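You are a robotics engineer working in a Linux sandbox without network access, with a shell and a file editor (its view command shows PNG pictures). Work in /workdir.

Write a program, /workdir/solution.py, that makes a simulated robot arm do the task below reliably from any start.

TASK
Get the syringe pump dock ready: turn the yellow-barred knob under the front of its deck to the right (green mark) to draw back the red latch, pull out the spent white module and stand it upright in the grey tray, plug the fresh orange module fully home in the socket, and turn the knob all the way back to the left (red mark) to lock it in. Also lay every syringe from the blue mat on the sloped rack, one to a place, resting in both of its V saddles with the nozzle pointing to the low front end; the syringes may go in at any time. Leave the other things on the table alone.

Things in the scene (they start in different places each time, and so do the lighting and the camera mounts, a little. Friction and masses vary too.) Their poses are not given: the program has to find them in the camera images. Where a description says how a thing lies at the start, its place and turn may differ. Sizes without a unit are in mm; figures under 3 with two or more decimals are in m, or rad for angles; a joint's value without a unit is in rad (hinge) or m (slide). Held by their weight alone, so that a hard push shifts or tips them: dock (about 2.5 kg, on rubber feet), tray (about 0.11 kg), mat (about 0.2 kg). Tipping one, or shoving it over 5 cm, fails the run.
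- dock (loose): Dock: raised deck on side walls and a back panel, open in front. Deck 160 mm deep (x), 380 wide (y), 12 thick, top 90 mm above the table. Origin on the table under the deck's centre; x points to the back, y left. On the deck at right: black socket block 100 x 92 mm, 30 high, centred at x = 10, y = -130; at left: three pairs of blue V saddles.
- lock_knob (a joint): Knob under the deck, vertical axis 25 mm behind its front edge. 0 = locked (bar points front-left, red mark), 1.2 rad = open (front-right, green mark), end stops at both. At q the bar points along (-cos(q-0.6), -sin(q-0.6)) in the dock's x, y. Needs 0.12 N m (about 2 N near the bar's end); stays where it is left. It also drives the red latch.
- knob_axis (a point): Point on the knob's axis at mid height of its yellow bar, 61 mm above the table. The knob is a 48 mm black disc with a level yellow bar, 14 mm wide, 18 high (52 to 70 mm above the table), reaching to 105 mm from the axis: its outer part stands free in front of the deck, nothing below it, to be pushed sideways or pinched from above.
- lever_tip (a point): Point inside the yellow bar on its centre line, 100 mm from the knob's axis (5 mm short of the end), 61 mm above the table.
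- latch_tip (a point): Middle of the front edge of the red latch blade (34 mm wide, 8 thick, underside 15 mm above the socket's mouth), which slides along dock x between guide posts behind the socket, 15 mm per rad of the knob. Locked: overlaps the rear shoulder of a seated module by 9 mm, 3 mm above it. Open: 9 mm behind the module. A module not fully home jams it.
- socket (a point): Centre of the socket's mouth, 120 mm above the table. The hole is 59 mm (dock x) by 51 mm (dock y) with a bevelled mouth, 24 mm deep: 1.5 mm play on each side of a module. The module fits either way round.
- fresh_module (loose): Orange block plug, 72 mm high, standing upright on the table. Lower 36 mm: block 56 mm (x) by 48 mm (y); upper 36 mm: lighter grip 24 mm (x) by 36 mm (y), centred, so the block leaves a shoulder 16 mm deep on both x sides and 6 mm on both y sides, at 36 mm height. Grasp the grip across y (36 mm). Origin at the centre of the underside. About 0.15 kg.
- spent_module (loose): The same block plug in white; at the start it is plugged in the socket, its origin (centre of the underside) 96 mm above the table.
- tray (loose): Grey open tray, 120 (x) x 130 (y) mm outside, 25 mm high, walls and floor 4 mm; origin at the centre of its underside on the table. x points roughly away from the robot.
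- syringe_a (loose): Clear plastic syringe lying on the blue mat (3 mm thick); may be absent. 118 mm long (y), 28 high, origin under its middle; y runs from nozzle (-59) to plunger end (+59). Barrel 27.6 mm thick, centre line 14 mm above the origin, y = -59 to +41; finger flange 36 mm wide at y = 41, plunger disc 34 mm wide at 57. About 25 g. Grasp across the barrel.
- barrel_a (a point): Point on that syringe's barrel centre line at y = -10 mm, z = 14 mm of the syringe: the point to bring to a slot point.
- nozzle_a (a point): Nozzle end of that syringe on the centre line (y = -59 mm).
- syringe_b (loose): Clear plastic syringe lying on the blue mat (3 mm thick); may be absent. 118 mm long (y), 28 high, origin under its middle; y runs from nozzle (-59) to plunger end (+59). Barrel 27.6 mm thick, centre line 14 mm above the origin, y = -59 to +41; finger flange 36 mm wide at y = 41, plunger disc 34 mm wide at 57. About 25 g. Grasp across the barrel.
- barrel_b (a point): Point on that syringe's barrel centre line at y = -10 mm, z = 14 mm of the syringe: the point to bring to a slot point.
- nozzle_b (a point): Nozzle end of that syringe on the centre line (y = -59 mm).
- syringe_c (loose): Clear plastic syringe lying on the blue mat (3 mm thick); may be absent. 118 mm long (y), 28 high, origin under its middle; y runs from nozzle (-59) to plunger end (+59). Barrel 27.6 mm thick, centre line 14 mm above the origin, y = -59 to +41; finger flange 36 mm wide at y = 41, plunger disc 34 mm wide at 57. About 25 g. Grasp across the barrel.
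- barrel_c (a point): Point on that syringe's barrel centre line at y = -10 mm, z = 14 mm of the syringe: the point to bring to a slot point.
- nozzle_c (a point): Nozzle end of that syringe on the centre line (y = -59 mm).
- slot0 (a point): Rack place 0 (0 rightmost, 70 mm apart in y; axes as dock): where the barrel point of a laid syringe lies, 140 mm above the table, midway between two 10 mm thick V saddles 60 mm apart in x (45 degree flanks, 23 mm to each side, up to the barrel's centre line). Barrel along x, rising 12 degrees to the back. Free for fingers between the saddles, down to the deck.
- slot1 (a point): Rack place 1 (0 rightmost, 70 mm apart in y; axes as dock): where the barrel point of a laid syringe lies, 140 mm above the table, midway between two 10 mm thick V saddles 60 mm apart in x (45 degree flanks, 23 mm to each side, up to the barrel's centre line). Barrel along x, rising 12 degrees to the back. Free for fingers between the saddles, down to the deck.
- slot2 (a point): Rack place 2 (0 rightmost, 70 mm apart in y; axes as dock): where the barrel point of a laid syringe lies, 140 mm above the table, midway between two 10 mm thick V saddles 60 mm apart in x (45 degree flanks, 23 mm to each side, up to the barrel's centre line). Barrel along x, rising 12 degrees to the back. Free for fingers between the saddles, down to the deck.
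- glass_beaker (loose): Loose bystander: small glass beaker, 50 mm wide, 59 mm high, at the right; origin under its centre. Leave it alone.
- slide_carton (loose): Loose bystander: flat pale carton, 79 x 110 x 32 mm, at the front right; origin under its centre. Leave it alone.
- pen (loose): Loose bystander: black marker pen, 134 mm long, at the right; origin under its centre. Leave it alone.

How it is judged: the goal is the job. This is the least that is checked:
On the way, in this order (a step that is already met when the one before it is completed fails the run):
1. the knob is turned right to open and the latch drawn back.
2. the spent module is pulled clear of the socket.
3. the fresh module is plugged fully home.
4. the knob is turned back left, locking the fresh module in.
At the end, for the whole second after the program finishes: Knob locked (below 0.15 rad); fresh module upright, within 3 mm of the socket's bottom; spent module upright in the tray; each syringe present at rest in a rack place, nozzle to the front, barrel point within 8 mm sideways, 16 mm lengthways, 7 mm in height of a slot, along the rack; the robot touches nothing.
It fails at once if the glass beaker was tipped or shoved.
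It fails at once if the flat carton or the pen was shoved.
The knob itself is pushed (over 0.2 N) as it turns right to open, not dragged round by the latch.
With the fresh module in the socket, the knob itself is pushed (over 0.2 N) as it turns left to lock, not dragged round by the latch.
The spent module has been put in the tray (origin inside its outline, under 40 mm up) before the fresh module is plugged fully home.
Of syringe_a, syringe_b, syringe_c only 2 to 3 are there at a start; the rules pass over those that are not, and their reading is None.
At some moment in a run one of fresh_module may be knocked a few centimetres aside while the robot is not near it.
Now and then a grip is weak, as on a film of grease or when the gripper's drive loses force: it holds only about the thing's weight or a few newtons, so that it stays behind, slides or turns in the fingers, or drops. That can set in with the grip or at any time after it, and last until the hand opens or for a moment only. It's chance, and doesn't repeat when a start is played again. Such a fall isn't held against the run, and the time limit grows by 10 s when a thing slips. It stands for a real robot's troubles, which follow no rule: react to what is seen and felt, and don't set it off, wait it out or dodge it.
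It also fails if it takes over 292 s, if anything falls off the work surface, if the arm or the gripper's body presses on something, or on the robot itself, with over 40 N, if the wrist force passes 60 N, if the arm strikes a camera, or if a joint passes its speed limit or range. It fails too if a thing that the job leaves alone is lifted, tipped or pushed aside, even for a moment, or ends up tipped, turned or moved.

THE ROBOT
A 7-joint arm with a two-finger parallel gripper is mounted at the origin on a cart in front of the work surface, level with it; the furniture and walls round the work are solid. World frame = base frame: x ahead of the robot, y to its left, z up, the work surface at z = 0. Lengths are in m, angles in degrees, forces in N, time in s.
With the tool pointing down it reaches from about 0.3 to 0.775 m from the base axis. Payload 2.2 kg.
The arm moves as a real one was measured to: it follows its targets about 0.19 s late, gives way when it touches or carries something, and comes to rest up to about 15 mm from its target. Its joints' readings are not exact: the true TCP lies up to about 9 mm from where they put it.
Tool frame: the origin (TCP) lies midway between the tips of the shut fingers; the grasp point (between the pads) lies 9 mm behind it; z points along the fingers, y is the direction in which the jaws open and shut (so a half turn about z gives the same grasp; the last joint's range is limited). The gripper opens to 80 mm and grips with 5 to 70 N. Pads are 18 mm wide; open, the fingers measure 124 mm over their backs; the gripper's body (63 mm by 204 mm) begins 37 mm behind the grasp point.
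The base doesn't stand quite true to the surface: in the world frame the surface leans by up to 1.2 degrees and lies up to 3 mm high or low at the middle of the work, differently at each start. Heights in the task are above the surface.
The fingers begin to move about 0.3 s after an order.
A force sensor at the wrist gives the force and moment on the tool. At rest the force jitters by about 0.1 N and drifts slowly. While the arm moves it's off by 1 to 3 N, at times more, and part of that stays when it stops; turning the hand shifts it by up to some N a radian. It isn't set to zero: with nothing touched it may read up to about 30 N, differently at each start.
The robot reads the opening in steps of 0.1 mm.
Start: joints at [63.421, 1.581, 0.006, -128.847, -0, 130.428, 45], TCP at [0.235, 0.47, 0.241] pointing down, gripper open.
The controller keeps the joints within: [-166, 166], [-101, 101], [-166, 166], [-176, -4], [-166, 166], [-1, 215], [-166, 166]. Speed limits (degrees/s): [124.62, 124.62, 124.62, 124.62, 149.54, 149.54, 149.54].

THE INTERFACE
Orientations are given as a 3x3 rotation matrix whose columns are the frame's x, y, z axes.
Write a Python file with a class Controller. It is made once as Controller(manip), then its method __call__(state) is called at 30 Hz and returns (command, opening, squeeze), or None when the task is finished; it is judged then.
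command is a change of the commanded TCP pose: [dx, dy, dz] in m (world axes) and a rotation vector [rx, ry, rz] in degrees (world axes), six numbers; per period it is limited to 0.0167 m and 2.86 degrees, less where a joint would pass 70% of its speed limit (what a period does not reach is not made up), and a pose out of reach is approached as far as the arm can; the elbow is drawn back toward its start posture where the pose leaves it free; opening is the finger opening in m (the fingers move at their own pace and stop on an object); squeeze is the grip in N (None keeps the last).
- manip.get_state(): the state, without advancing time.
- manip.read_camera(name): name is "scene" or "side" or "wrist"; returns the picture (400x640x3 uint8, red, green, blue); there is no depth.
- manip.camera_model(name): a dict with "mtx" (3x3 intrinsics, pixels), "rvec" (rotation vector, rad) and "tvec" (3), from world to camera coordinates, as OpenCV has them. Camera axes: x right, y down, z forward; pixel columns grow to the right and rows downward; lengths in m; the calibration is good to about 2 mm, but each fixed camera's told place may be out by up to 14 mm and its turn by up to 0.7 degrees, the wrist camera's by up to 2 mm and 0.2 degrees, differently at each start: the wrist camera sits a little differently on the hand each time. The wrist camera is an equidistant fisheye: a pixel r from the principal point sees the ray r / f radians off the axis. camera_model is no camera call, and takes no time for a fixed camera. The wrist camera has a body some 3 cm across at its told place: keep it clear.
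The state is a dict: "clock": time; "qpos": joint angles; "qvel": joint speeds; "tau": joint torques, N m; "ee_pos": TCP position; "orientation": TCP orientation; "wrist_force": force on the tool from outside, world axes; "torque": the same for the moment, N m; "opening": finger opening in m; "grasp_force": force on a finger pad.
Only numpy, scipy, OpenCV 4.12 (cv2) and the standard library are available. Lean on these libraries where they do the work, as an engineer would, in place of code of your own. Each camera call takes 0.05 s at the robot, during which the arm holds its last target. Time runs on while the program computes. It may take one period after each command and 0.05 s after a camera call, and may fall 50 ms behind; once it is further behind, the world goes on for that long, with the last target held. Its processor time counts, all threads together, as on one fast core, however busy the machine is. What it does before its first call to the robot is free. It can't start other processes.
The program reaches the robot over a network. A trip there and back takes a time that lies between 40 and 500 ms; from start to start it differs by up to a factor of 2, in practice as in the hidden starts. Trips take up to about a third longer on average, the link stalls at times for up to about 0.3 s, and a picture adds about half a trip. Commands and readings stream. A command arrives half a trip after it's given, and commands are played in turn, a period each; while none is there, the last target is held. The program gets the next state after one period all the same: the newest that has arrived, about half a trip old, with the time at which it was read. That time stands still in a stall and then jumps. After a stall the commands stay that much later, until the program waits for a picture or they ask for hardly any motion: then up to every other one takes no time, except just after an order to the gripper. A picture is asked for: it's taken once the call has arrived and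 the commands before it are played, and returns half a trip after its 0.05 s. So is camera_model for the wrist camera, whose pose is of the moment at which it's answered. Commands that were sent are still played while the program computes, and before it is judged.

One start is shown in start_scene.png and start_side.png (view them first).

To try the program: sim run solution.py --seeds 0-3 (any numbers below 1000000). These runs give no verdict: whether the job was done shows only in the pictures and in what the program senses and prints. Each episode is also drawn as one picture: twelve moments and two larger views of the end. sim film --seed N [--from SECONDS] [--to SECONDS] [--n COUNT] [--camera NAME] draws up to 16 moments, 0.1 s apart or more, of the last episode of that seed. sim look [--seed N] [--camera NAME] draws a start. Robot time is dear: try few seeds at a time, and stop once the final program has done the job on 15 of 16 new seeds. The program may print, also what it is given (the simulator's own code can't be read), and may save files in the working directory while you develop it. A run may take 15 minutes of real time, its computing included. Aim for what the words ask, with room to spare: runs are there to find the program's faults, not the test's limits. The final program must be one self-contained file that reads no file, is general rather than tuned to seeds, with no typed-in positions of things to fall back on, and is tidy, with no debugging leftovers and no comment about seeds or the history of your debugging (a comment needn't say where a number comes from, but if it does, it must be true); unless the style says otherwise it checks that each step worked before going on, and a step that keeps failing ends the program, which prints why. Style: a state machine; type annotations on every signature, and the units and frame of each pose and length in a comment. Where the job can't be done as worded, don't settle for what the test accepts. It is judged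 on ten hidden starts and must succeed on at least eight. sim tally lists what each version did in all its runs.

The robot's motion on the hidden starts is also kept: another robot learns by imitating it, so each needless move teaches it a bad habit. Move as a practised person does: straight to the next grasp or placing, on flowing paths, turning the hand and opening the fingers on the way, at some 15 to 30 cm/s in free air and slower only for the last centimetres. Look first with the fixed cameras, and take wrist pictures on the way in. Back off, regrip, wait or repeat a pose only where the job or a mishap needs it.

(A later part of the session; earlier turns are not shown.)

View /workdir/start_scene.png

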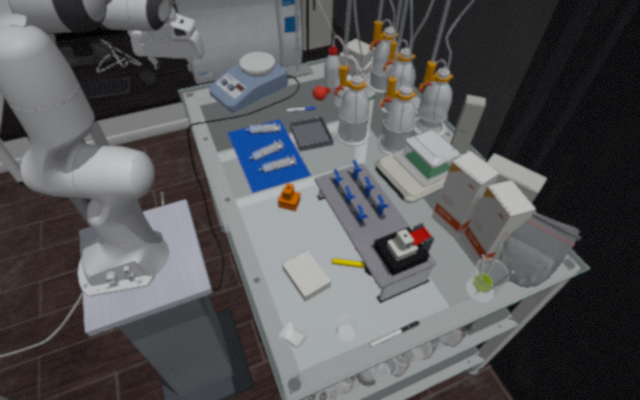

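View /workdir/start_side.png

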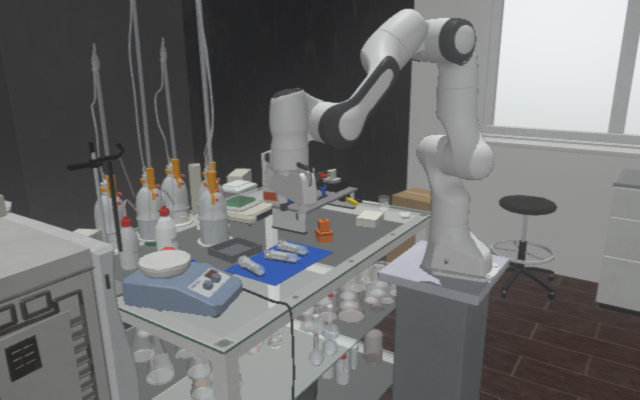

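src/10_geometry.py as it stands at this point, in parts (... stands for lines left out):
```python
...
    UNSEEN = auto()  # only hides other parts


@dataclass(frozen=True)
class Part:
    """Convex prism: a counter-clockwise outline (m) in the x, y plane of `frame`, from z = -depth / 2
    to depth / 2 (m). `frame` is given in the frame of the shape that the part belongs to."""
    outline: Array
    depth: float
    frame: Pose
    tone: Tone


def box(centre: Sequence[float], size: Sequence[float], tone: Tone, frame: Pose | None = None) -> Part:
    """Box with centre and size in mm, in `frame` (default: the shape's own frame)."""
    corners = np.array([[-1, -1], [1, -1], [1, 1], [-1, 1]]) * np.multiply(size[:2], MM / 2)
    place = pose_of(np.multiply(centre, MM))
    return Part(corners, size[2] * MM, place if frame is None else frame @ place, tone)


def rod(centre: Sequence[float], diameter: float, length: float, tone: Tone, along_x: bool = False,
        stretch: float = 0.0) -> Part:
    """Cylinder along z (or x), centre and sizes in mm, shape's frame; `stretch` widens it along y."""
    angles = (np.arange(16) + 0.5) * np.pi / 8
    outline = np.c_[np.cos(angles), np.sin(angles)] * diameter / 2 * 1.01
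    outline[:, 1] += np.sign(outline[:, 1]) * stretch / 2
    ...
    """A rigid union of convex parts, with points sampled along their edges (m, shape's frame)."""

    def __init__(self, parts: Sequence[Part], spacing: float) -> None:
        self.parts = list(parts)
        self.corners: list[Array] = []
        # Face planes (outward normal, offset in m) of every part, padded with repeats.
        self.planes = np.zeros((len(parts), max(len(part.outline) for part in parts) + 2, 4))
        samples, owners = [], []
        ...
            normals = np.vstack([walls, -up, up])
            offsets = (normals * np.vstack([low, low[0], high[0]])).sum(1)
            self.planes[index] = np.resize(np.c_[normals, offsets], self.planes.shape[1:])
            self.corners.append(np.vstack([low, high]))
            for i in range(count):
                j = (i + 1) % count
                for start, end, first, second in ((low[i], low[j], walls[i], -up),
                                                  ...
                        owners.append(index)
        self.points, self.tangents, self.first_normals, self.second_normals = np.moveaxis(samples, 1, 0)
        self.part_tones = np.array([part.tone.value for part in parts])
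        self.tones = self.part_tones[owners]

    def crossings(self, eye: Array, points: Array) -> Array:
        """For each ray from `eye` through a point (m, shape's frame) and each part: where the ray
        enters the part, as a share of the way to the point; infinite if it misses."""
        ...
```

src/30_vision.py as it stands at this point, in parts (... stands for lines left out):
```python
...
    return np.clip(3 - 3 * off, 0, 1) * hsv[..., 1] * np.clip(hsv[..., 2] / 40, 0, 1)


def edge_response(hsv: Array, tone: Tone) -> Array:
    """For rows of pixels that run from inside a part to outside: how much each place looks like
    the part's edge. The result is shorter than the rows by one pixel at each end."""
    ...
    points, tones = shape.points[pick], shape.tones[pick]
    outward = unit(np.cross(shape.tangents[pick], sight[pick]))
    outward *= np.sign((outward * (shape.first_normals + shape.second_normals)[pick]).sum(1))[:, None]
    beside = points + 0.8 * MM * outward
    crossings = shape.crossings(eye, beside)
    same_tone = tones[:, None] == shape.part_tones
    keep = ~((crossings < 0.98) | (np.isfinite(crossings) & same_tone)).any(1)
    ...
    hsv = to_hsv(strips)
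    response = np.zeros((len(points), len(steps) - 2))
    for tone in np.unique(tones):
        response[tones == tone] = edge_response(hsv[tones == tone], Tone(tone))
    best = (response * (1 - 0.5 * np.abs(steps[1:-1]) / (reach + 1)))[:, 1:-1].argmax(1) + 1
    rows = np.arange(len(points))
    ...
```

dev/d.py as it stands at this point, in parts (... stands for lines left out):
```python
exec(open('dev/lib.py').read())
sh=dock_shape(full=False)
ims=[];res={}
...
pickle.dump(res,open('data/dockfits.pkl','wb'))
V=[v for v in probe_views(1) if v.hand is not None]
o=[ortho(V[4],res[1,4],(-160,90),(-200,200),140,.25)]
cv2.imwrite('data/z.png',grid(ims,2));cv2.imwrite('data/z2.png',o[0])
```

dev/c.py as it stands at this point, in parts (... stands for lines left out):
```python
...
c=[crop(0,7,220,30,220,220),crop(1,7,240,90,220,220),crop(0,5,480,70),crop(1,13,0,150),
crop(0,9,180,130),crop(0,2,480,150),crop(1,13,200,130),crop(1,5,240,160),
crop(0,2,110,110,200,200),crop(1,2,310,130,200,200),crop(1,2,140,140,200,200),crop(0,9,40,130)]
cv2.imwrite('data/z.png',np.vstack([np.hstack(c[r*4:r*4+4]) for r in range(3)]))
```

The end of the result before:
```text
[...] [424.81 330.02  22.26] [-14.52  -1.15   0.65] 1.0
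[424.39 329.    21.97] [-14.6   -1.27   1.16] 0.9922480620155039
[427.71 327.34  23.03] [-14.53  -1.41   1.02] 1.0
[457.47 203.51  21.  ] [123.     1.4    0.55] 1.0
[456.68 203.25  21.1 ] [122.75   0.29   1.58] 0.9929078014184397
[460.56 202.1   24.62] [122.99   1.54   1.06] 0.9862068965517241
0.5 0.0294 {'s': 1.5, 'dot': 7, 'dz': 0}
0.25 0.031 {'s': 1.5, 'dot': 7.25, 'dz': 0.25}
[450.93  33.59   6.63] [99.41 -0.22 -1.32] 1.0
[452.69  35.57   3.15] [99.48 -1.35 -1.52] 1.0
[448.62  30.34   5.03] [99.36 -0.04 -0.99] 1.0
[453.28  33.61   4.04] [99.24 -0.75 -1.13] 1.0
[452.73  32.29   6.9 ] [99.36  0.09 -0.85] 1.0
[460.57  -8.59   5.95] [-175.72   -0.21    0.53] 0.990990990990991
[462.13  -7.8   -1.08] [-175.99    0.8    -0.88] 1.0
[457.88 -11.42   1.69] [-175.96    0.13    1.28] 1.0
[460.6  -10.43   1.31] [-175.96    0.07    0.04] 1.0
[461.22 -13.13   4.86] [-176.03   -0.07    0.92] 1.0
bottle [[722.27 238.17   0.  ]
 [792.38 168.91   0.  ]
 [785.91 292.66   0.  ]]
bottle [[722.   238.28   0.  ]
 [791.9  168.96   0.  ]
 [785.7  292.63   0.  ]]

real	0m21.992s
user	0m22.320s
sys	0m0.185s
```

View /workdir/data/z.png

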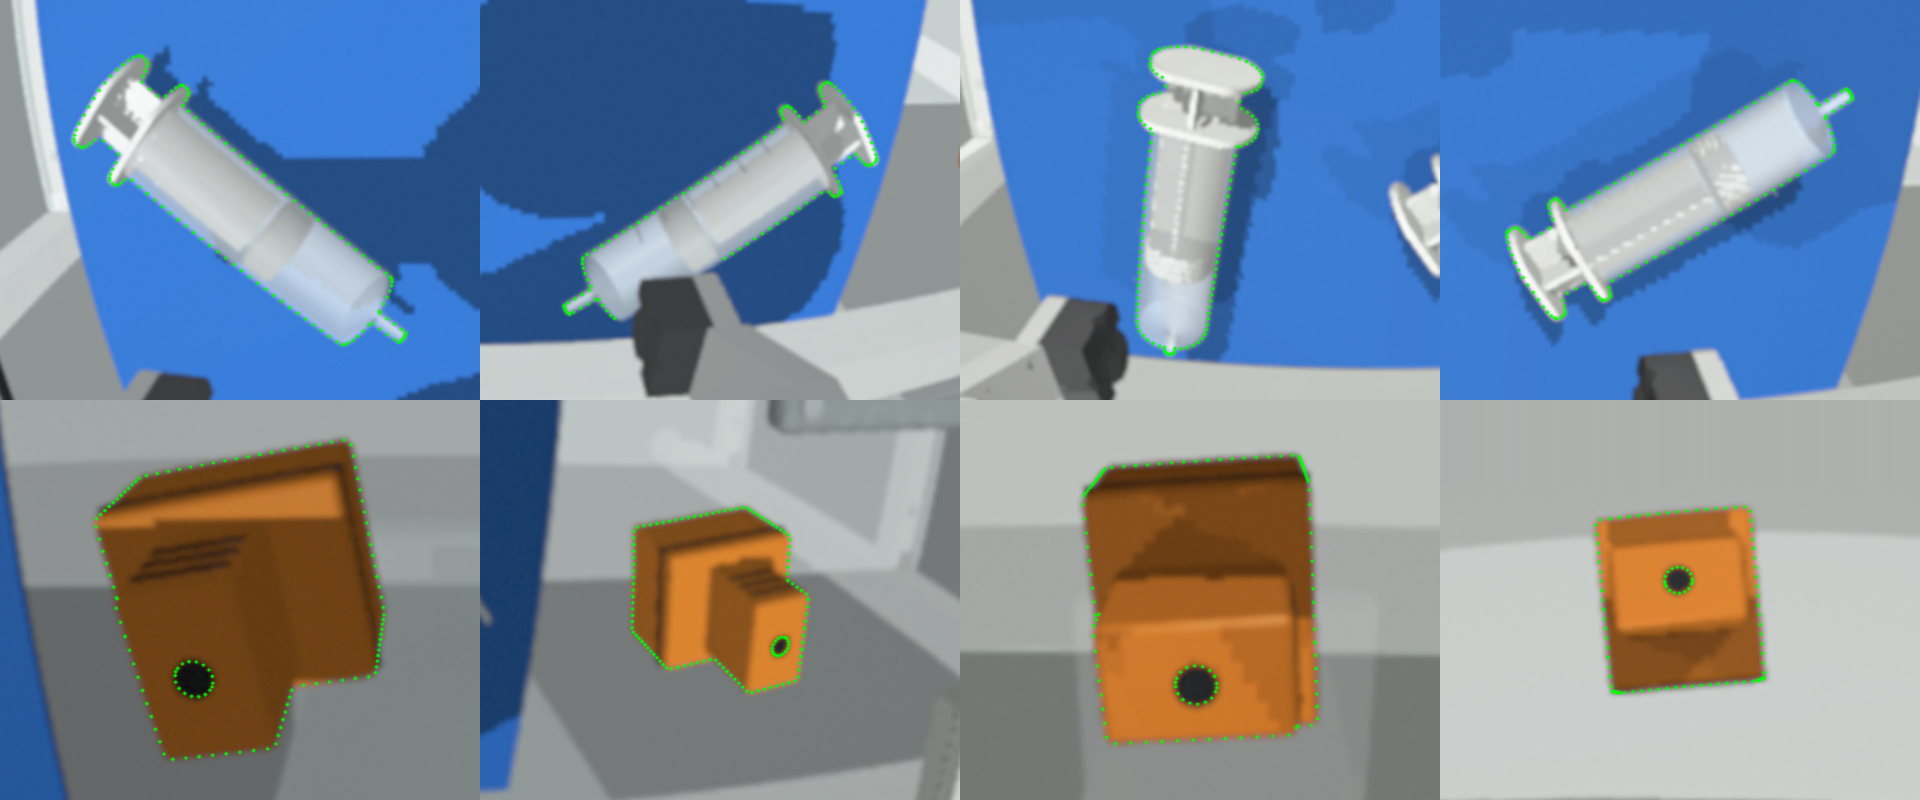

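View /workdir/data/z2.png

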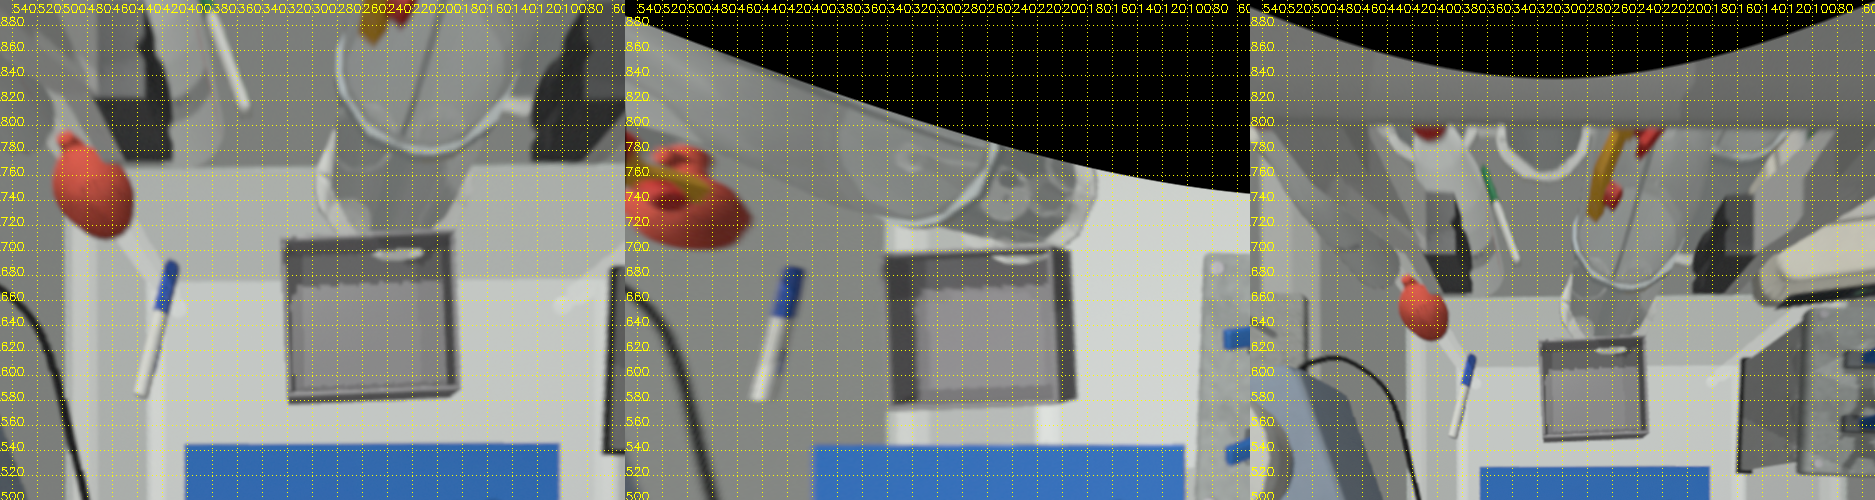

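```bash
cd /workdir; (for s in $(seq 0 39); do f=$(sim look --seed $s --camera wrist| awk '{print $2}'); mv $f data/looks/wrist_$s.png; done) 
python3 - <<'E'
import re
p='src/10_geometry.py'; s=open(p).read()
s=s.replace('''    to depth / 2 (m). `frame` is given in the frame of the shape that the part belongs to."""''','''    to depth / 2 (m), grown all round by `rounding` (m). `frame` is given in its shape's frame."""''')
s=s.replace('''    tone: Tone


def box(centre: Sequence[float], size: Sequence[float], tone: Tone, frame: Pose | None = None) -> Part:
    """Box with centre and size in mm, in `frame` (default: the shape's own frame)."""
    corners = np.array([[-1, -1], [1, -1], [1, 1], [-1, 1]]) * np.multiply(size[:2], MM / 2)
    place = pose_of(np.multiply(centre, MM))
    return Part(corners, size[2] * MM, place if frame is None else frame @ place, tone)
''','''    tone: Tone
    rounding: float = 0.0


def box(centre: Sequence[float], size: Sequence[float], tone: Tone = Tone.UNSEEN, rounding: float = 0.0,
        frame: Pose | None = None) -> Part:
    """Box with centre, size and edge radius in mm, in `frame` (default: the shape's own frame)."""
    core = (np.array(size) - 2 * rounding) * MM
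    corners = np.array([[-1, -1], [1, -1], [1, 1], [-1, 1]]) * core[:2] / 2
    place = pose_of(np.multiply(centre, MM))
    return Part(corners, core[2], place if frame is None else frame @ place, tone, rounding * MM)
''')
s=s.replace("        self.parts = list(parts)\n        self.corners: list[Array] = []\n","")
s=s.replace("            self.corners.append(np.vstack([low, high]))\n","")
s=s.replace("        self.tones = self.part_tones[owners]\n","        self.tones = self.part_tones[owners]\n        self.roundings = np.array([part.rounding for part in parts])[owners]\n")
open(p,'w').write(s)
p='src/30_vision.py'; s=open(p).read()
a=s.index('def edge_response'); b=s.index('@dataclass\nclass View')
s=s[:a]+'''def edge_response(inside: Array, outside: Array, tone: Tone) -> Array:
    """How much pairs of HSV pixels look like the inside and outside of an edge of the tone."""
    if tone in HUES:
        return np.maximum(colour_score(inside, tone) - colour_score(outside, tone), 0)
    brighter = np.log((inside[..., 2] + 12) / (outside[..., 2] + 12))
    if tone is Tone.BLACK:
        return np.clip(-brighter, 0, 0.8) * np.clip(2 - inside[..., 2] / 60, 0, 1)
    colour_in, colour_out = (hsv[..., 1] * np.minimum(hsv[..., 2] / 40, 1) for hsv in (inside, outside))
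    step = np.maximum(brighter, (-0.5 if tone is Tone.PALE else -1.0) * brighter)
    return np.minimum(step, 0.5) * np.clip(2.4 - 4 * colour_in, 0, 1) + np.maximum(colour_out - colour_in, 0)


'''+s[b:]
s=s.replace("edge_response(hsv[tones == tone], Tone(tone))","edge_response(hsv[tones == tone, :-2], hsv[tones == tone, 2:], Tone(tone))")
s=s.replace("    beside = points + 0.8 * MM * outward\n","    points = points + shape.roundings[pick, None] * outward\n    beside = points + 0.8 * MM * outward\n")
s+='''
def slide_search(view: View, shape: Shape, poses: Sequence[Pose], level: float, reach: Sequence[float],
                 cell: float, others: Sequence[Placed] = ()) -> list[Fit]:
    """Slide each world pose up to `reach` (m; world x, y) to where its outline best meets the
    picture's edges, on a plan view at z = `level` with pixels of `cell` (m). Best first."""
    centre = poses[0][:2, 3]
    templates = []
    for pose in poses:
        points, outward, tones = contour(view, shape, pose, others)
        along = unit(np.cross(outward, carry(inv(pose), view.pose[:3, 3]) - points))
        flat, ahead, beside = (view.on_level(view.project(carry(pose, points + MM * step)), level)[:, :2]
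                               for step in (0, along, outward))
        normals = (ahead - flat)[:, ::-1] * [1, -1]
        normals *= np.sign((normals * (beside - flat)).sum(1))[:, None]
        octants = np.round(np.arctan2(normals[:, 1], normals[:, 0]) / (np.pi / 4)).astype(int) % 8
        if len(points) > 20:
            templates.append((pose, np.round((flat - centre) / cell).astype(int), octants, tones))
    if not templates:
        return []
    extent = np.max([np.abs(cells).max(0) for _, cells, _, _ in templates], 0)
    slide = np.ceil(np.divide(reach, cell)).astype(int)
    xs, ys = (centre[i] + cell * np.arange(-extent[i] - slide[i], extent[i] + slide[i] + 1) for i in (0, 1))
    plan = np.stack([*np.meshgrid(xs, ys, indexing="ij"), np.full((len(xs), len(ys)), level)], -1)
    hsv = to_hsv(sample(cv2.GaussianBlur(view.image, (0, 0), 0.7), view.project(plan)))
    neighbours = [np.roll(hsv, (-dx, -dy), (0, 1))
                  for dx, dy in ((1, 0), (1, 1), (0, 1), (-1, 1), (-1, 0), (-1, -1), (0, -1), (1, -1))]
    maps = {}
    for tone in np.unique(np.concatenate([tones for *_, tones in templates])):
        raw = [edge_response(neighbours[k - 4], neighbours[k], Tone(tone)) for k in range(8)]
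        for k in range(8):
            directed = np.clip((raw[k] - np.maximum(raw[k - 2], raw[k - 6]) * 0.7) / 0.15, 0, 1)
            maps[tone, k] = cv2.blur(cv2.dilate(directed, np.ones((3, 3))), (3, 3))
    fits = []
    for pose, cells, octants, tones in templates:
        total = np.zeros(2 * slide + 1, np.float32)
        for (row, column), octant, tone in zip(cells + extent, octants, tones):
            total += maps[tone, octant][row:row + total.shape[0], column:column + total.shape[1]]
        best = np.unravel_index(total.argmax(), total.shape)
        fits.append(Fit(shifted(pose, [*(best - slide) * cell, 0]), float(total.max()) / len(cells)))
    return sorted(fits, key=lambda fit: -fit.support)


def blobs(view: View, mask: Array, level: float, least_pixels: int) -> list[Array]:
    """The mask's connected regions as world points (m) at z = `level`, largest first."""
    count, labels, stats, _ = cv2.connectedComponentsWithStats(mask.astype(np.uint8))
    order = sorted(range(1, count), key=lambda label: -stats[label, cv2.CC_STAT_AREA])
    return [view.on_level(np.argwhere(labels == label)[:, ::-1], level)
            for label in order if stats[label, cv2.CC_STAT_AREA] >= least_pixels]

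'''
open(p,'w').write(s)
E
cat > src/20_shapes.py <<'E'
# -------------------------------------------------------------------------------------- things

# Dock frame: origin on the table under the deck's centre, x to the back, y left; m.
SEAT = pose_of((0.010, -0.130, 0.096))  # a module that is fully home
SOCKET_DEPTH = 0.024                    # m
KNOB_AXIS = (-0.055, -0.120, 0.0)
KNOB_OPEN = 1.2                         # rad; 0 is locked
LATCH_TRAVEL = 0.015                    # m along dock x per rad of the knob
# A syringe's frame here has its origin on the centre line, midway, and x from nozzle to plunger.
# Its barrel point is at x = -0.010 m. RACK_PLACES are the poses of laid syringes in the dock frame.
SLOTS = [pose_of((0.0, 0.070 * place, 0.140), pitch=-12.0) for place in range(3)]
RACK_PLACES = [slot @ pose_of((0.010, 0, 0)) for slot in SLOTS]
SYRINGE_ON_MAT = 0.017                  # m, centre line above the table
TRAY_FLOOR = 0.004                      # m above the table


def bar_pose(angle: float) -> Pose:
    """The knob's bar in the dock frame at a knob angle (rad); the bar points along its -x."""
    return pose_of(KNOB_AXIS, np.degrees(angle - KNOB_OPEN / 2))


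def dock_parts() -> list[Part]:
    """Deck, socket block, latch guides and saddles (mm, dock frame)."""
    parts = [box((0, 0, 84), (160, 380, 12), Tone.GREY, 2.5), box((10, -130, 105), (100, 92, 30), Tone.BLACK),
             box((63, -130, 141), (70, 35, 13))]
    parts += [box((65.5, -130 + side * 22, 121), (26, 8, 62), Tone.GREY, 1.5) for side in (-1, 1)]
    for slot, end in product(SLOTS, (-1, 1)):
        x, y, z = carry(slot, (0.030 * end, 0, -0.0195)) / MM
        parts.append(box((x - 5, y, (z + 91) / 2), (12, 15, z - 94), Tone.BLUE, 1.5))
        for side in (-1, 1):
            flank = slot @ pose_of((0.030 * end, 0, -0.0195), roll=-45.0 * side)
            parts.append(box((0, 2.5 * side, 14.2), (10, 6, 26), Tone.BLUE, 1.5, flank))
    return parts


def module_shape(tone: Tone) -> Shape:
    """Block, grip and the black dot on top (mm, module frame)."""
    return Shape([box((0, 0, 18), (56, 48, 36), tone, 2.5), box((0, 0, 51), (24, 36, 42), tone, 2.5),
                  rod((0, 0, 72.2), 7.2, 0.4, Tone.BLACK)], 0.003)


@lru_cache(maxsize=None)
def gripper_shape(opening: int) -> Shape:
    """Gripper body, wrist and fingers at an opening in mm (mm, tool frame)."""
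    parts = [box((0, 0, -83), (63, 204, 74)), box((0, 0, -170), (96, 96, 100))]
    for side in (-1, 1):
        parts += [box((0, side * (opening / 2 + 6), -10), (21, 15, 22)),
                  box((0, side * (opening / 2 + 13), -33), (24, 24, 26))]
    return Shape(parts, 0.015)


DOCK = Shape(dock_parts(), 0.007)
BAR = Shape([box((-52.5, 0, 61), (105, 14, 18), Tone.YELLOW, 5.0)], 0.004)
LATCH = Shape([box((54, -130, 139), (50, 34, 8), Tone.RED, 1.0), box((75, -130, 143), (8, 34, 10), Tone.RED, 1.0)], 0.003)
FRESH = module_shape(Tone.ORANGE)
SPENT = module_shape(Tone.PALE)
TRAY = Shape([box((side * 58, 0, 13.5), (4, 130, 23), Tone.GREY) for side in (-1, 1)]
             + [box((0, side * 63, 13.5), (120, 4, 23), Tone.GREY) for side in (-1, 1)], 0.006)
SYRINGE = Shape([rod((-1.5, 0, 0), 26.4, 85, Tone.PALE, True), rod((-51.5, 0, 0), 4, 15, Tone.PALE, True),
                 rod((41, 0, 0), 28, 2, Tone.PALE, True, 9), rod((57, 0, 0), 26.2, 2, Tone.PALE, True, 7.3),
                 box((49, 0, 0), (16, 23, 2), Tone.PALE), box((49, 0, 0), (16, 2, 23), Tone.PALE)], 0.003)

E
cat > src/35_finders.py <<'E'
# ----------------------------------------------------------------------------- finding things

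REACH = (0.28, 0.80)  # m from the base axis: nothing outside this ring can be part of the job


def in_reach(point: Array) -> bool:
    """Whether a world point (m) lies ahead of the robot and within its reach."""
    return bool(point[0] > REACH[0] * 0.8 and REACH[0] < np.hypot(point[0], point[1]) < REACH[1])


def best_fit(fits: Sequence[Fit], least_support: float) -> Fit | None:
    """The best supported fit, if it is good enough."""
    return max((fit for fit in fits if fit.support >= least_support), key=lambda fit: fit.support, default=None)


def find_dock(view: View) -> Fit | None:
    """The dock in a fixed camera's picture, sought round everything that could be its red latch."""
    fits = []
    for latch in blobs(view, colour_score(view.hsv, Tone.RED) > 0.45, 0.143, 25):
        if in_reach(latch.mean(0)):
            poses = [pose_of((*latch.mean(0)[:2], 0), yaw) @ pose_of((-0.054, 0.130, 0)) for yaw in range(-30, 31, 5)]
            found = slide_search(view, DOCK, poses, 0.11, (0.02, 0.02), 0.004)
            fits += [fit_pose([view], DOCK, fit.pose, (20, 20, 1, 0.3, 0.3, 5), (4, 3, 2)) for fit in found[:1]]
    return best_fit(fits, 0.4)


def find_tray(view: View, dock: Pose) -> Fit | None:
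    """The tray in a fixed camera's picture, sought over the arm's reach apart from the dock."""
    fits = []
    for x, y in product((0.41, 0.63), (-0.36, -0.12, 0.12, 0.36)):
        poses = [pose_of((x, y, dock[2, 3]), yaw) for yaw in range(-32, 33, 8)]
        for fit in slide_search(view, TRAY, poses, 0.015, (0.11, 0.12), 0.004)[:2]:
            if in_reach(fit.pose[:3, 3]) and not over_deck(dock, fit.pose[:3, 3], 0.04):
                fits.append(fit)
    fits = sorted(fits, key=lambda fit: -fit.support)[:4]
    return best_fit([fit_pose([view], TRAY, fit.pose, (10, 10, 1, 0.3, 0.3, 6), (3, 2), [(DOCK, dock)]) for fit in fits], 0.4)


def over_deck(dock: Pose, point: Array, margin: float = 0.0) -> bool:
    """Whether a world point (m) is above or below the deck grown by a margin (m)."""
    return bool((np.abs(carry(inv(dock), point)[:2]) < np.array([0.080, 0.190]) + margin).all())


def find_fresh(view: View, table: float) -> Fit | None:
    """The orange module, taken as upright on the table at z = `table` (m)."""
    fits = []
    for blob in blobs(view, colour_score(view.hsv, Tone.ORANGE) > 0.45, table + 0.03, 80):
        if in_reach(blob.mean(0)):
            poses = [pose_of((*blob.mean(0)[:2], table), yaw) for yaw in range(0, 180, 15)]
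            fits += [fit_pose([view], FRESH, fit.pose, (10, 10, 1, 0.3, 0.3, 10), (3, 2))
                     for fit in slide_search(view, FRESH, poses, table + 0.03, (0.015, 0.015), 0.002)[:4]]
    return best_fit(fits, 0.5)


def find_syringes(view: View, table: float) -> list[Fit]:
    """The syringes on the blue mat: the pale islands within the largest blue region."""
    blue = colour_score(view.hsv, Tone.BLUE)
    outlines, _ = cv2.findContours((blue > 0.5).astype(np.uint8), cv2.RETR_EXTERNAL, cv2.CHAIN_APPROX_SIMPLE)
    if not outlines:
        return []
    mat = cv2.fillConvexPoly(np.zeros(blue.shape, np.uint8), cv2.convexHull(max(outlines, key=cv2.contourArea)), 1)
    pale = (cv2.erode(mat, np.ones((3, 3))) > 0) & (view.hsv[..., 1] < 0.45)
    pale = cv2.morphologyEx(pale.astype(np.uint8), cv2.MORPH_OPEN, np.ones((4, 4)))
    level, found = table + SYRINGE_ON_MAT, []
    for blob in blobs(view, pale, level, 60):
        yaw = np.degrees(np.arctan2(*np.linalg.eigh(np.cov(blob[:, :2].T))[1][::-1, 1]))
        poses = [pose_of(blob.mean(0), yaw + turn + half) for turn in (0, -12, 12) for half in (0, 180)]
        fits = [fit_pose([view], SYRINGE, fit.pose, (10, 10, 1, 0.3, 0.3, 10), (3, 2, 2))
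                for fit in slide_search(view, SYRINGE, poses, level, (0.02, 0.02), 0.002)[:4]]
        found += [fit for fit in [best_fit(fits, 0.5)] if fit]
    return found

E
cat > dev/g.py <<'E'
exec(open('dev/lib.py').read())
V=probe_views(0); sc,wr=V[0],V[2]
ims=[];ims2=[]
for s in range(40):
    v=View(cv2.imread(f'data/looks/scene_{s}.png')[...,::-1].copy(),sc.matrix,sc.pose)
    w=View(cv2.imread(f'data/looks/wrist_{s}.png')[...,::-1].copy(),wr.matrix,wr.pose,wr.hand,.08)
    t=[time.time()];d=find_dock(v);t.append(time.time());tr=find_tray(v,d.pose);t.append(time.time());fr=find_fresh(v,0);t.append(time.time());sy=find_syringes(v,0);t.append(time.time());sw=find_syringes(w,0);t.append(time.time())
    print(s,f'{d.support:.2f}',tr and f'{tr.support:.2f} {heading(tr.pose):.0f}',fr and f'{fr.support:.2f}',sorted([(int(f.pose[1,3]*1e3),int(heading(f.pose)),round(f.support,2)) for f in sy]),sorted([(int(f.pose[1,3]*1e3),int(heading(f.pose)),round(f.support,2)) for f in sw]),np.diff(t))
    it=[(DOCK,d.pose)]+([(TRAY,tr.pose)] if tr else [])+([(FRESH,fr.pose)] if fr else [])
    ims.append(draw(v,it,1)[90:330,200:460]); ims2.append(draw(w,[(SYRINGE,f.pose) for f in sw],1)[90:360,400:640])
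cv2.imwrite('data/z.png',grid(ims,8));cv2.imwrite('data/z2.png',grid(ims2,8))
E
python3 dev/g.py
```

View /workdir/data/z2.png

```text
0 0.79 0.87 -5 0.84 [(207, -52, 0.96), (351, 46, 0.93)] [(187, -51, 1.0), (328, 45, 0.87)] [0.21 0.19 0.05 0.1  0.11]
1 0.93 0.82 -9 0.85 [(170, -41, 0.92), (256, -18, 0.93)] [(178, -39, 1.0), (264, -14, 1.0)] [0.21 0.19 0.05 0.09 0.1 ]
2 0.80 0.88 -10 0.85 [(181, -1, 0.96), (276, -168, 0.98), (361, -173, 0.94)] [(155, 0, 0.92), (243, -166, 0.97), (323, -170, 0.86)] [0.2  0.19 0.05 0.12 0.15]
3 0.68 0.78 -8 0.81 [(177, -65, 0.98), (286, -88, 0.99)] [(198, -61, 1.0), (304, -85, 0.98)] [0.19 0.19 0.04 0.08 0.1 ]
4 0.74 0.77 -1 0.84 [(228, -66, 0.96), (378, -20, 0.87)] [(207, -64, 1.0), (346, -16, 0.99)] [0.18 0.19 0.04 0.09 0.1 ]
5 0.75 0.79 -5 0.78 [(135, -142, 0.98), (221, 33, 0.99), (309, -4, 0.98)] [(174, -146, 0.93), (257, 30, 0.89), (344, -5, 0.96)] [0.19 0.18 0.04 0.12 0.14]
6 0.73 0.71 -11 0.84 [(172, -38, 0.99), (258, 103, 0.99)] [(185, -36, 1.0), (272, 105, 0.94)] [0.21 0.2  0.05 0.09 0.11]
7 0.70 0.78 13 0.84 [(167, -101, 1.0), (315, -17, 0.89)] [(178, -103, 0.98), (327, -16, 0.96)] [0.22 0.19 0.04 0.09 0.1 ]
8 0.72 0.73 -7 0.71 [(167, -153, 0.99), (291, 105, 0.99)] [(180, -155, 0.97), (300, 105, 0.99)] [0.2  0.19 0.05 0.09 0.11]
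9 0.66 0.80 -4 0.84 [(196, -33, 0.93), (287, -7, 0.87), (389, 175, 0.89)] [(187, -32, 1.0), (274, -5, 1.0), (369, 175, 1.0)] [0.21 0.19 0.05 0.13 0.16]
10 0.79 0.69 -11 0.83 [(184, -5, 0.97), (275, -150, 0.95), (358, -165, 0.98)] [(171, -1, 0.97), (257, -149, 0.9), (335, -162, 0.96)] [0.18 0.17 0.05 0.14 0.12]
11 0.72 0.75 -1 0.73 [(165, -7, 0.95), (250, -166, 0.98), (332, 10, 0.99)] [(188, -5, 0.99), (269, -165, 0.99), (347, 13, 1.0)] [0.15 0.13 0.04 0.1  0.28]
12 0.71 0.74 -3 0.80 [(181, -25, 0.88), (278, -22, 0.93), (380, -3, 0.94)] [(176, -21, 0.99), (267, -17, 1.0), (364, -1, 0.98)] [0.17 0.14 0.03 0.09 0.11]
13 0.72 0.77 -3 0.80 [(256, -163, 0.97), (371, -2, 0.83)] [(219, -160, 0.91), (325, 0, 0.88)] [0.16 0.14 0.03 0.06 0.07]
14 0.87 0.80 -6 0.85 [(166, -1, 0.99), (237, 173, 0.95), (331, 15, 0.98)] [(190, -1, 0.98), (260, 172, 0.99), (352, 15, 0.98)] [0.15 0.19 0.04 0.14 0.16]
15 0.77 0.86 1 0.85 [(182, 25, 0.96), (291, 164, 0.83), (366, -2, 0.93)] [(175, 24, 0.92), (278, 168, 0.99), (349, -1, 0.96)] [0.18 0.14 0.04 0.09 0.11]
16 0.67 0.75 -0 0.83 [(271, 81, 1.0), (315, 64, 0.99)] [(279, 84, 0.99), (318, 66, 0.97)] [0.15 0.13 0.04 0.07 0.09]
17 0.82 0.87 -2 0.78 [(167, -13, 0.95), (250, -3, 0.95), (344, 18, 0.98)] [(171, -12, 0.94), (250, -4, 0.83), (345, 18, 0.85)] [0.15 0.14 0.04 0.14 0.13]
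18 0.76 0.78 -12 0.81 [(146, 174, 0.94), (308, -20, 0.95)] [(182, 175, 1.0), (345, -19, 0.85)] [0.17 0.17 0.04 0.08 0.08]
19 0.70 0.67 -7 0.64 [(166, -109, 0.99), (320, 3, 0.99)] [(194, -108, 0.99), (348, 7, 0.82)] [0.15 0.13 0.04 0.06 0.09]
20 0.85 0.69 10 0.84 [(203, -22, 0.98), (353, 12, 0.98)] [(207, -23, 0.99), (353, 11, 0.98)] [0.17 0.16 0.04 0.08 0.11]
21 0.60 0.71 -9 0.62 [(164, 6, 0.9), (244, -178, 0.97), (342, -15, 0.91)] [(178, 10, 0.96), (254, -174, 0.96), (347, -9, 0.97)] [0.16 0.2  0.05 0.17 0.15]
22 0.77 0.83 -2 0.82 [(173, 177, 0.95), (256, 158, 0.95), (373, -18, 0.84)] [(178, 177, 0.99), (255, 160, 1.0), (369, -14, 1.0)] [0.19 0.19 0.05 0.13 0.15]
23 0.84 0.80 -9 0.84 [(177, -29, 0.94), (278, 2, 0.97), (358, -8, 0.94)] [(172, -25, 0.97), (268, 5, 0.9), (348, -5, 0.91)] [0.2  0.19 0.05 0.13 0.16]
24 0.75 0.73 -7 0.79 [(224, 121, 0.99), (354, 12, 0.98)] [(232, 121, 0.98), (361, 10, 0.88)] [0.16 0.13 0.04 0.08 0.09]
25 0.62 0.60 -3 0.73 [(158, 120, 0.98), (283, -18, 0.94)] [(207, 122, 0.97), (332, -14, 0.98)] [0.21 0.17 0.05 0.08 0.1 ]
26 0.78 0.80 1 0.84 [(185, 12, 0.94), (281, -8, 0.93), (363, -158, 0.95)] [(180, 12, 0.96), (269, -7, 1.0), (347, -158, 0.99)] [0.16 0.16 0.04 0.12 0.14]
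27 0.78 0.80 -3 0.82 [(209, 151, 0.88), (376, 153, 0.86)] [(185, 154, 0.95), (340, 157, 0.82)] [0.18 0.16 0.04 0.08 0.1 ]
28 0.82 0.82 1 0.84 [(182, 46, 0.97), (286, 22, 0.99), (363, -150, 0.98)] [(177, 39, 0.96), (280, 17, 0.86), (355, -154, 0.87)] [0.19 0.18 0.04 0.12 0.15]
29 0.77 0.77 -9 0.70 [(182, 171, 0.89), (264, 3, 0.99), (354, 8, 0.97)] [(193, 171, 1.0), (273, 3, 1.0), (360, 9, 0.99)] [0.18 0.18 0.04 0.12 0.14]
30 0.76 0.80 1 0.78 [(216, -3, 0.96), (300, -10, 0.84), (415, 17, 0.93)] [(186, -2, 0.99), (263, -10, 1.0), (368, 18, 1.0)] [0.19 0.2  0.05 0.13 0.16]
31 0.79 0.75 -7 0.83 [(171, 9, 0.97), (247, -160, 0.95), (350, -160, 0.98)] [(172, 9, 0.94), (246, -160, 0.89), (348, -159, 0.93)] [0.19 0.19 0.05 0.13 0.16]
32 0.82 0.70 -4 0.84 [(214, -102, 0.99), (346, -166, 0.99)] [(204, -103, 0.98), (332, -165, 1.0)] [0.19 0.19 0.05 0.09 0.11]
33 0.81 0.87 7 0.85 [(178, 176, 0.98), (273, -1, 0.95), (349, -5, 0.98)] [(184, 175, 1.0), (275, -2, 1.0), (348, -6, 1.0)] [0.16 0.14 0.03 0.09 0.15]
34 0.77 0.75 8 0.61 [(131, 1, 0.92), (240, 67, 0.98), (346, 176, 0.98)] [(157, 3, 0.94), (264, 68, 0.97), (368, -178, 0.9)] [0.14 0.13 0.03 0.11 0.11]
35 0.70 0.74 -9 0.84 [(235, -62, 0.88), (308, -42, 0.94), (416, 4, 0.91)] [(198, -61, 1.0), (263, -41, 1.0), (364, 3, 0.96)] [0.15 0.13 0.03 0.09 0.1 ]
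36 0.85 0.75 -8 0.83 [(235, 87, 0.97), (331, -45, 0.99)] [(224, 88, 0.99), (317, -44, 1.0)] [0.25 0.18 0.04 0.08 0.09]
37 0.48 0.73 -3 0.69 [(108, -15, 0.95), (215, -136, 0.99), (288, -113, 1.0)] [(157, -11, 0.91), (263, -135, 0.99), (332, -111, 0.99)] [0.17 0.18 0.04 0.1  0.13]
38 0.74 0.72 -4 0.74 [(198, -122, 0.98), (361, -175, 0.96)] [(208, -123, 1.0), (362, -174, 0.98)] [0.17 0.16 0.04 0.08 0.08]
39 0.78 0.83 -1 0.77 [(172, -56, 0.98), (333, 94, 0.84)] [(178, -53, 0.98), (339, 95, 0.95)] [0.15 0.16 0.04 0.06 0.08]
```

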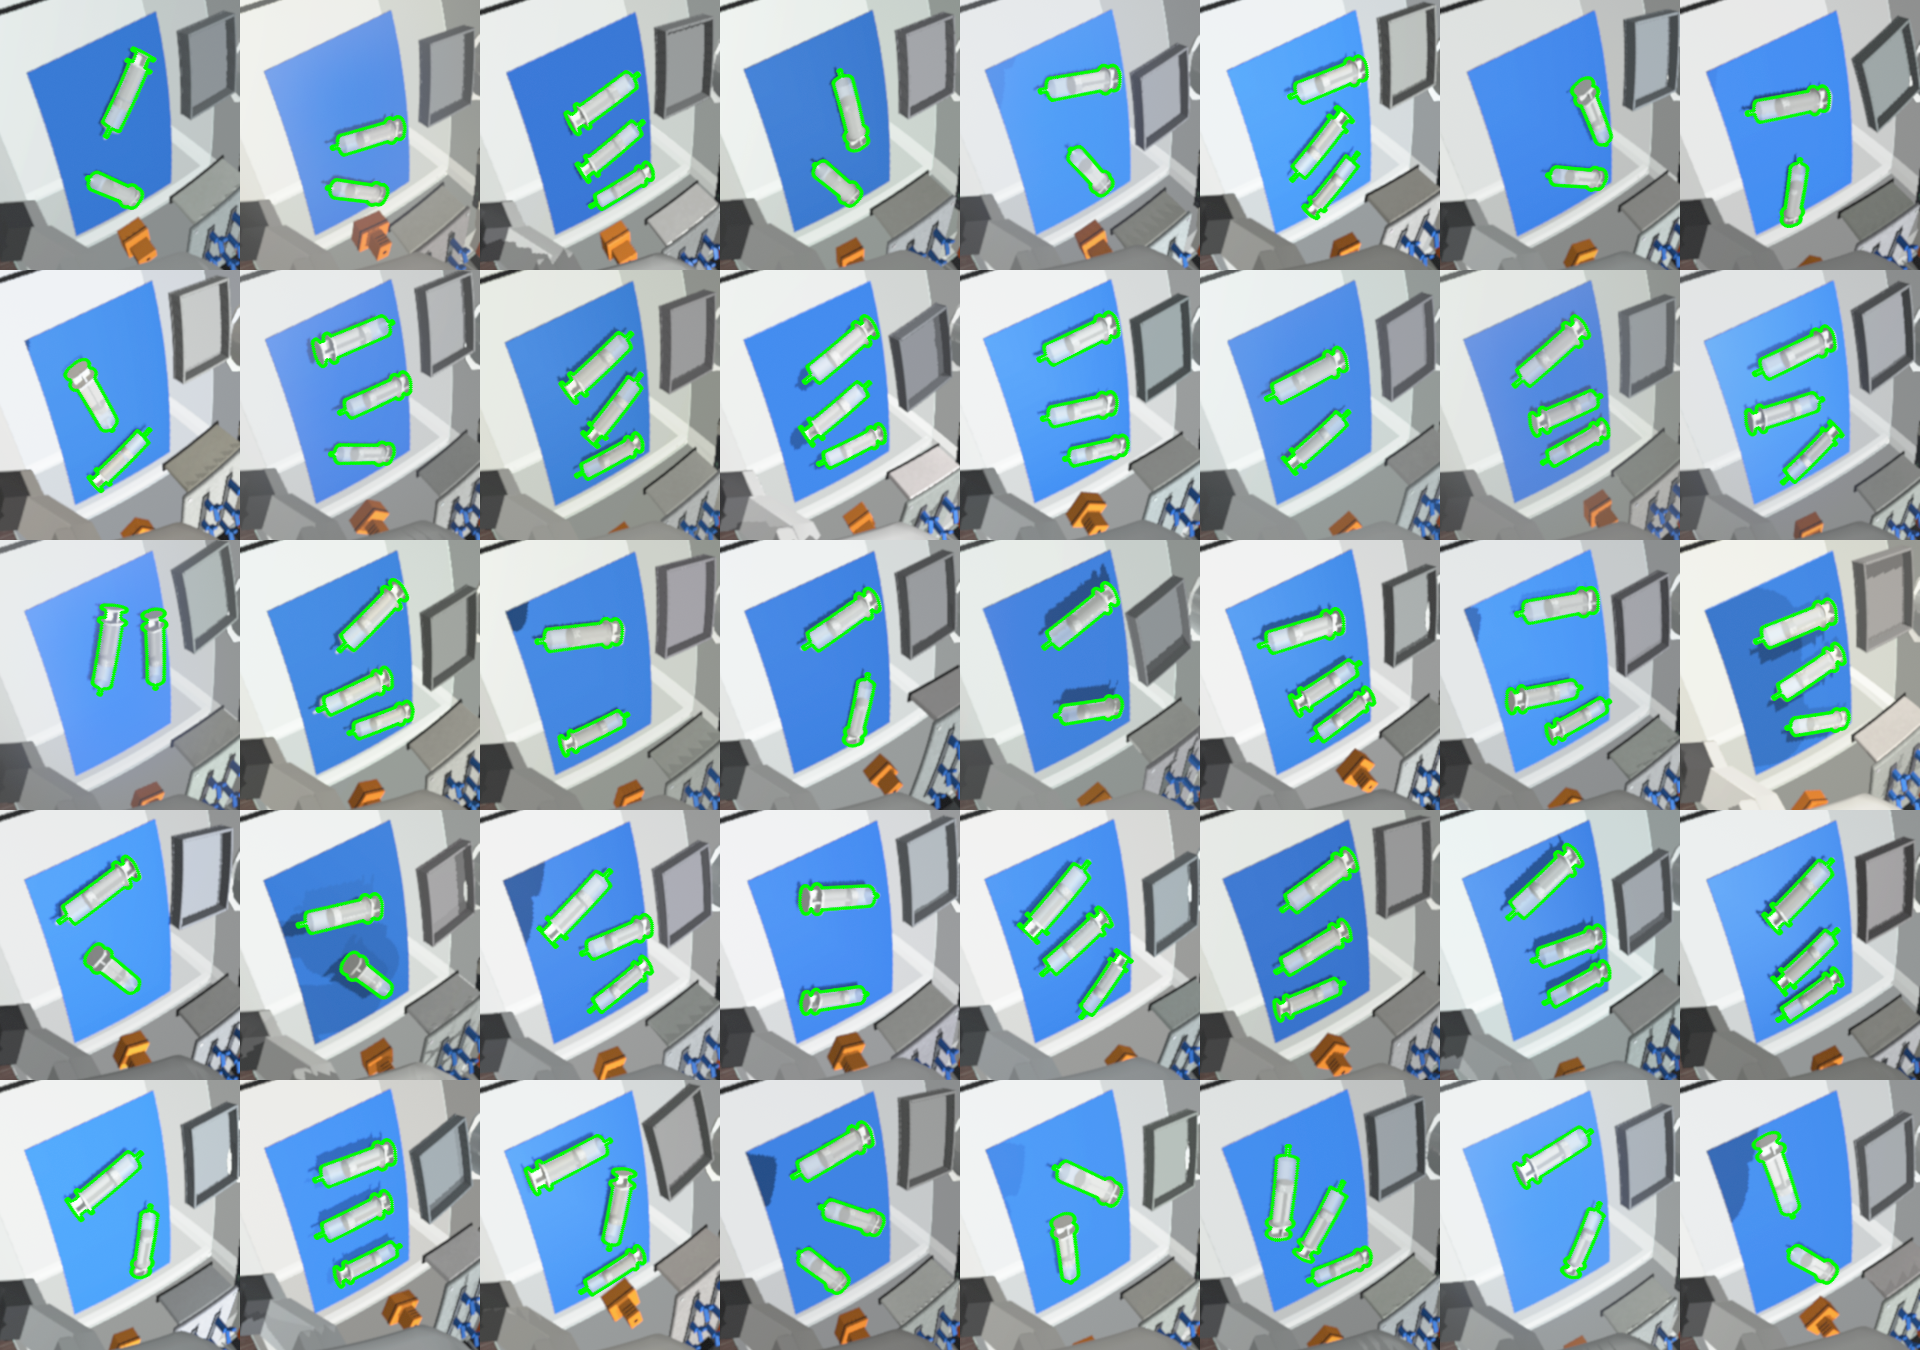

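View /workdir/data/z.png

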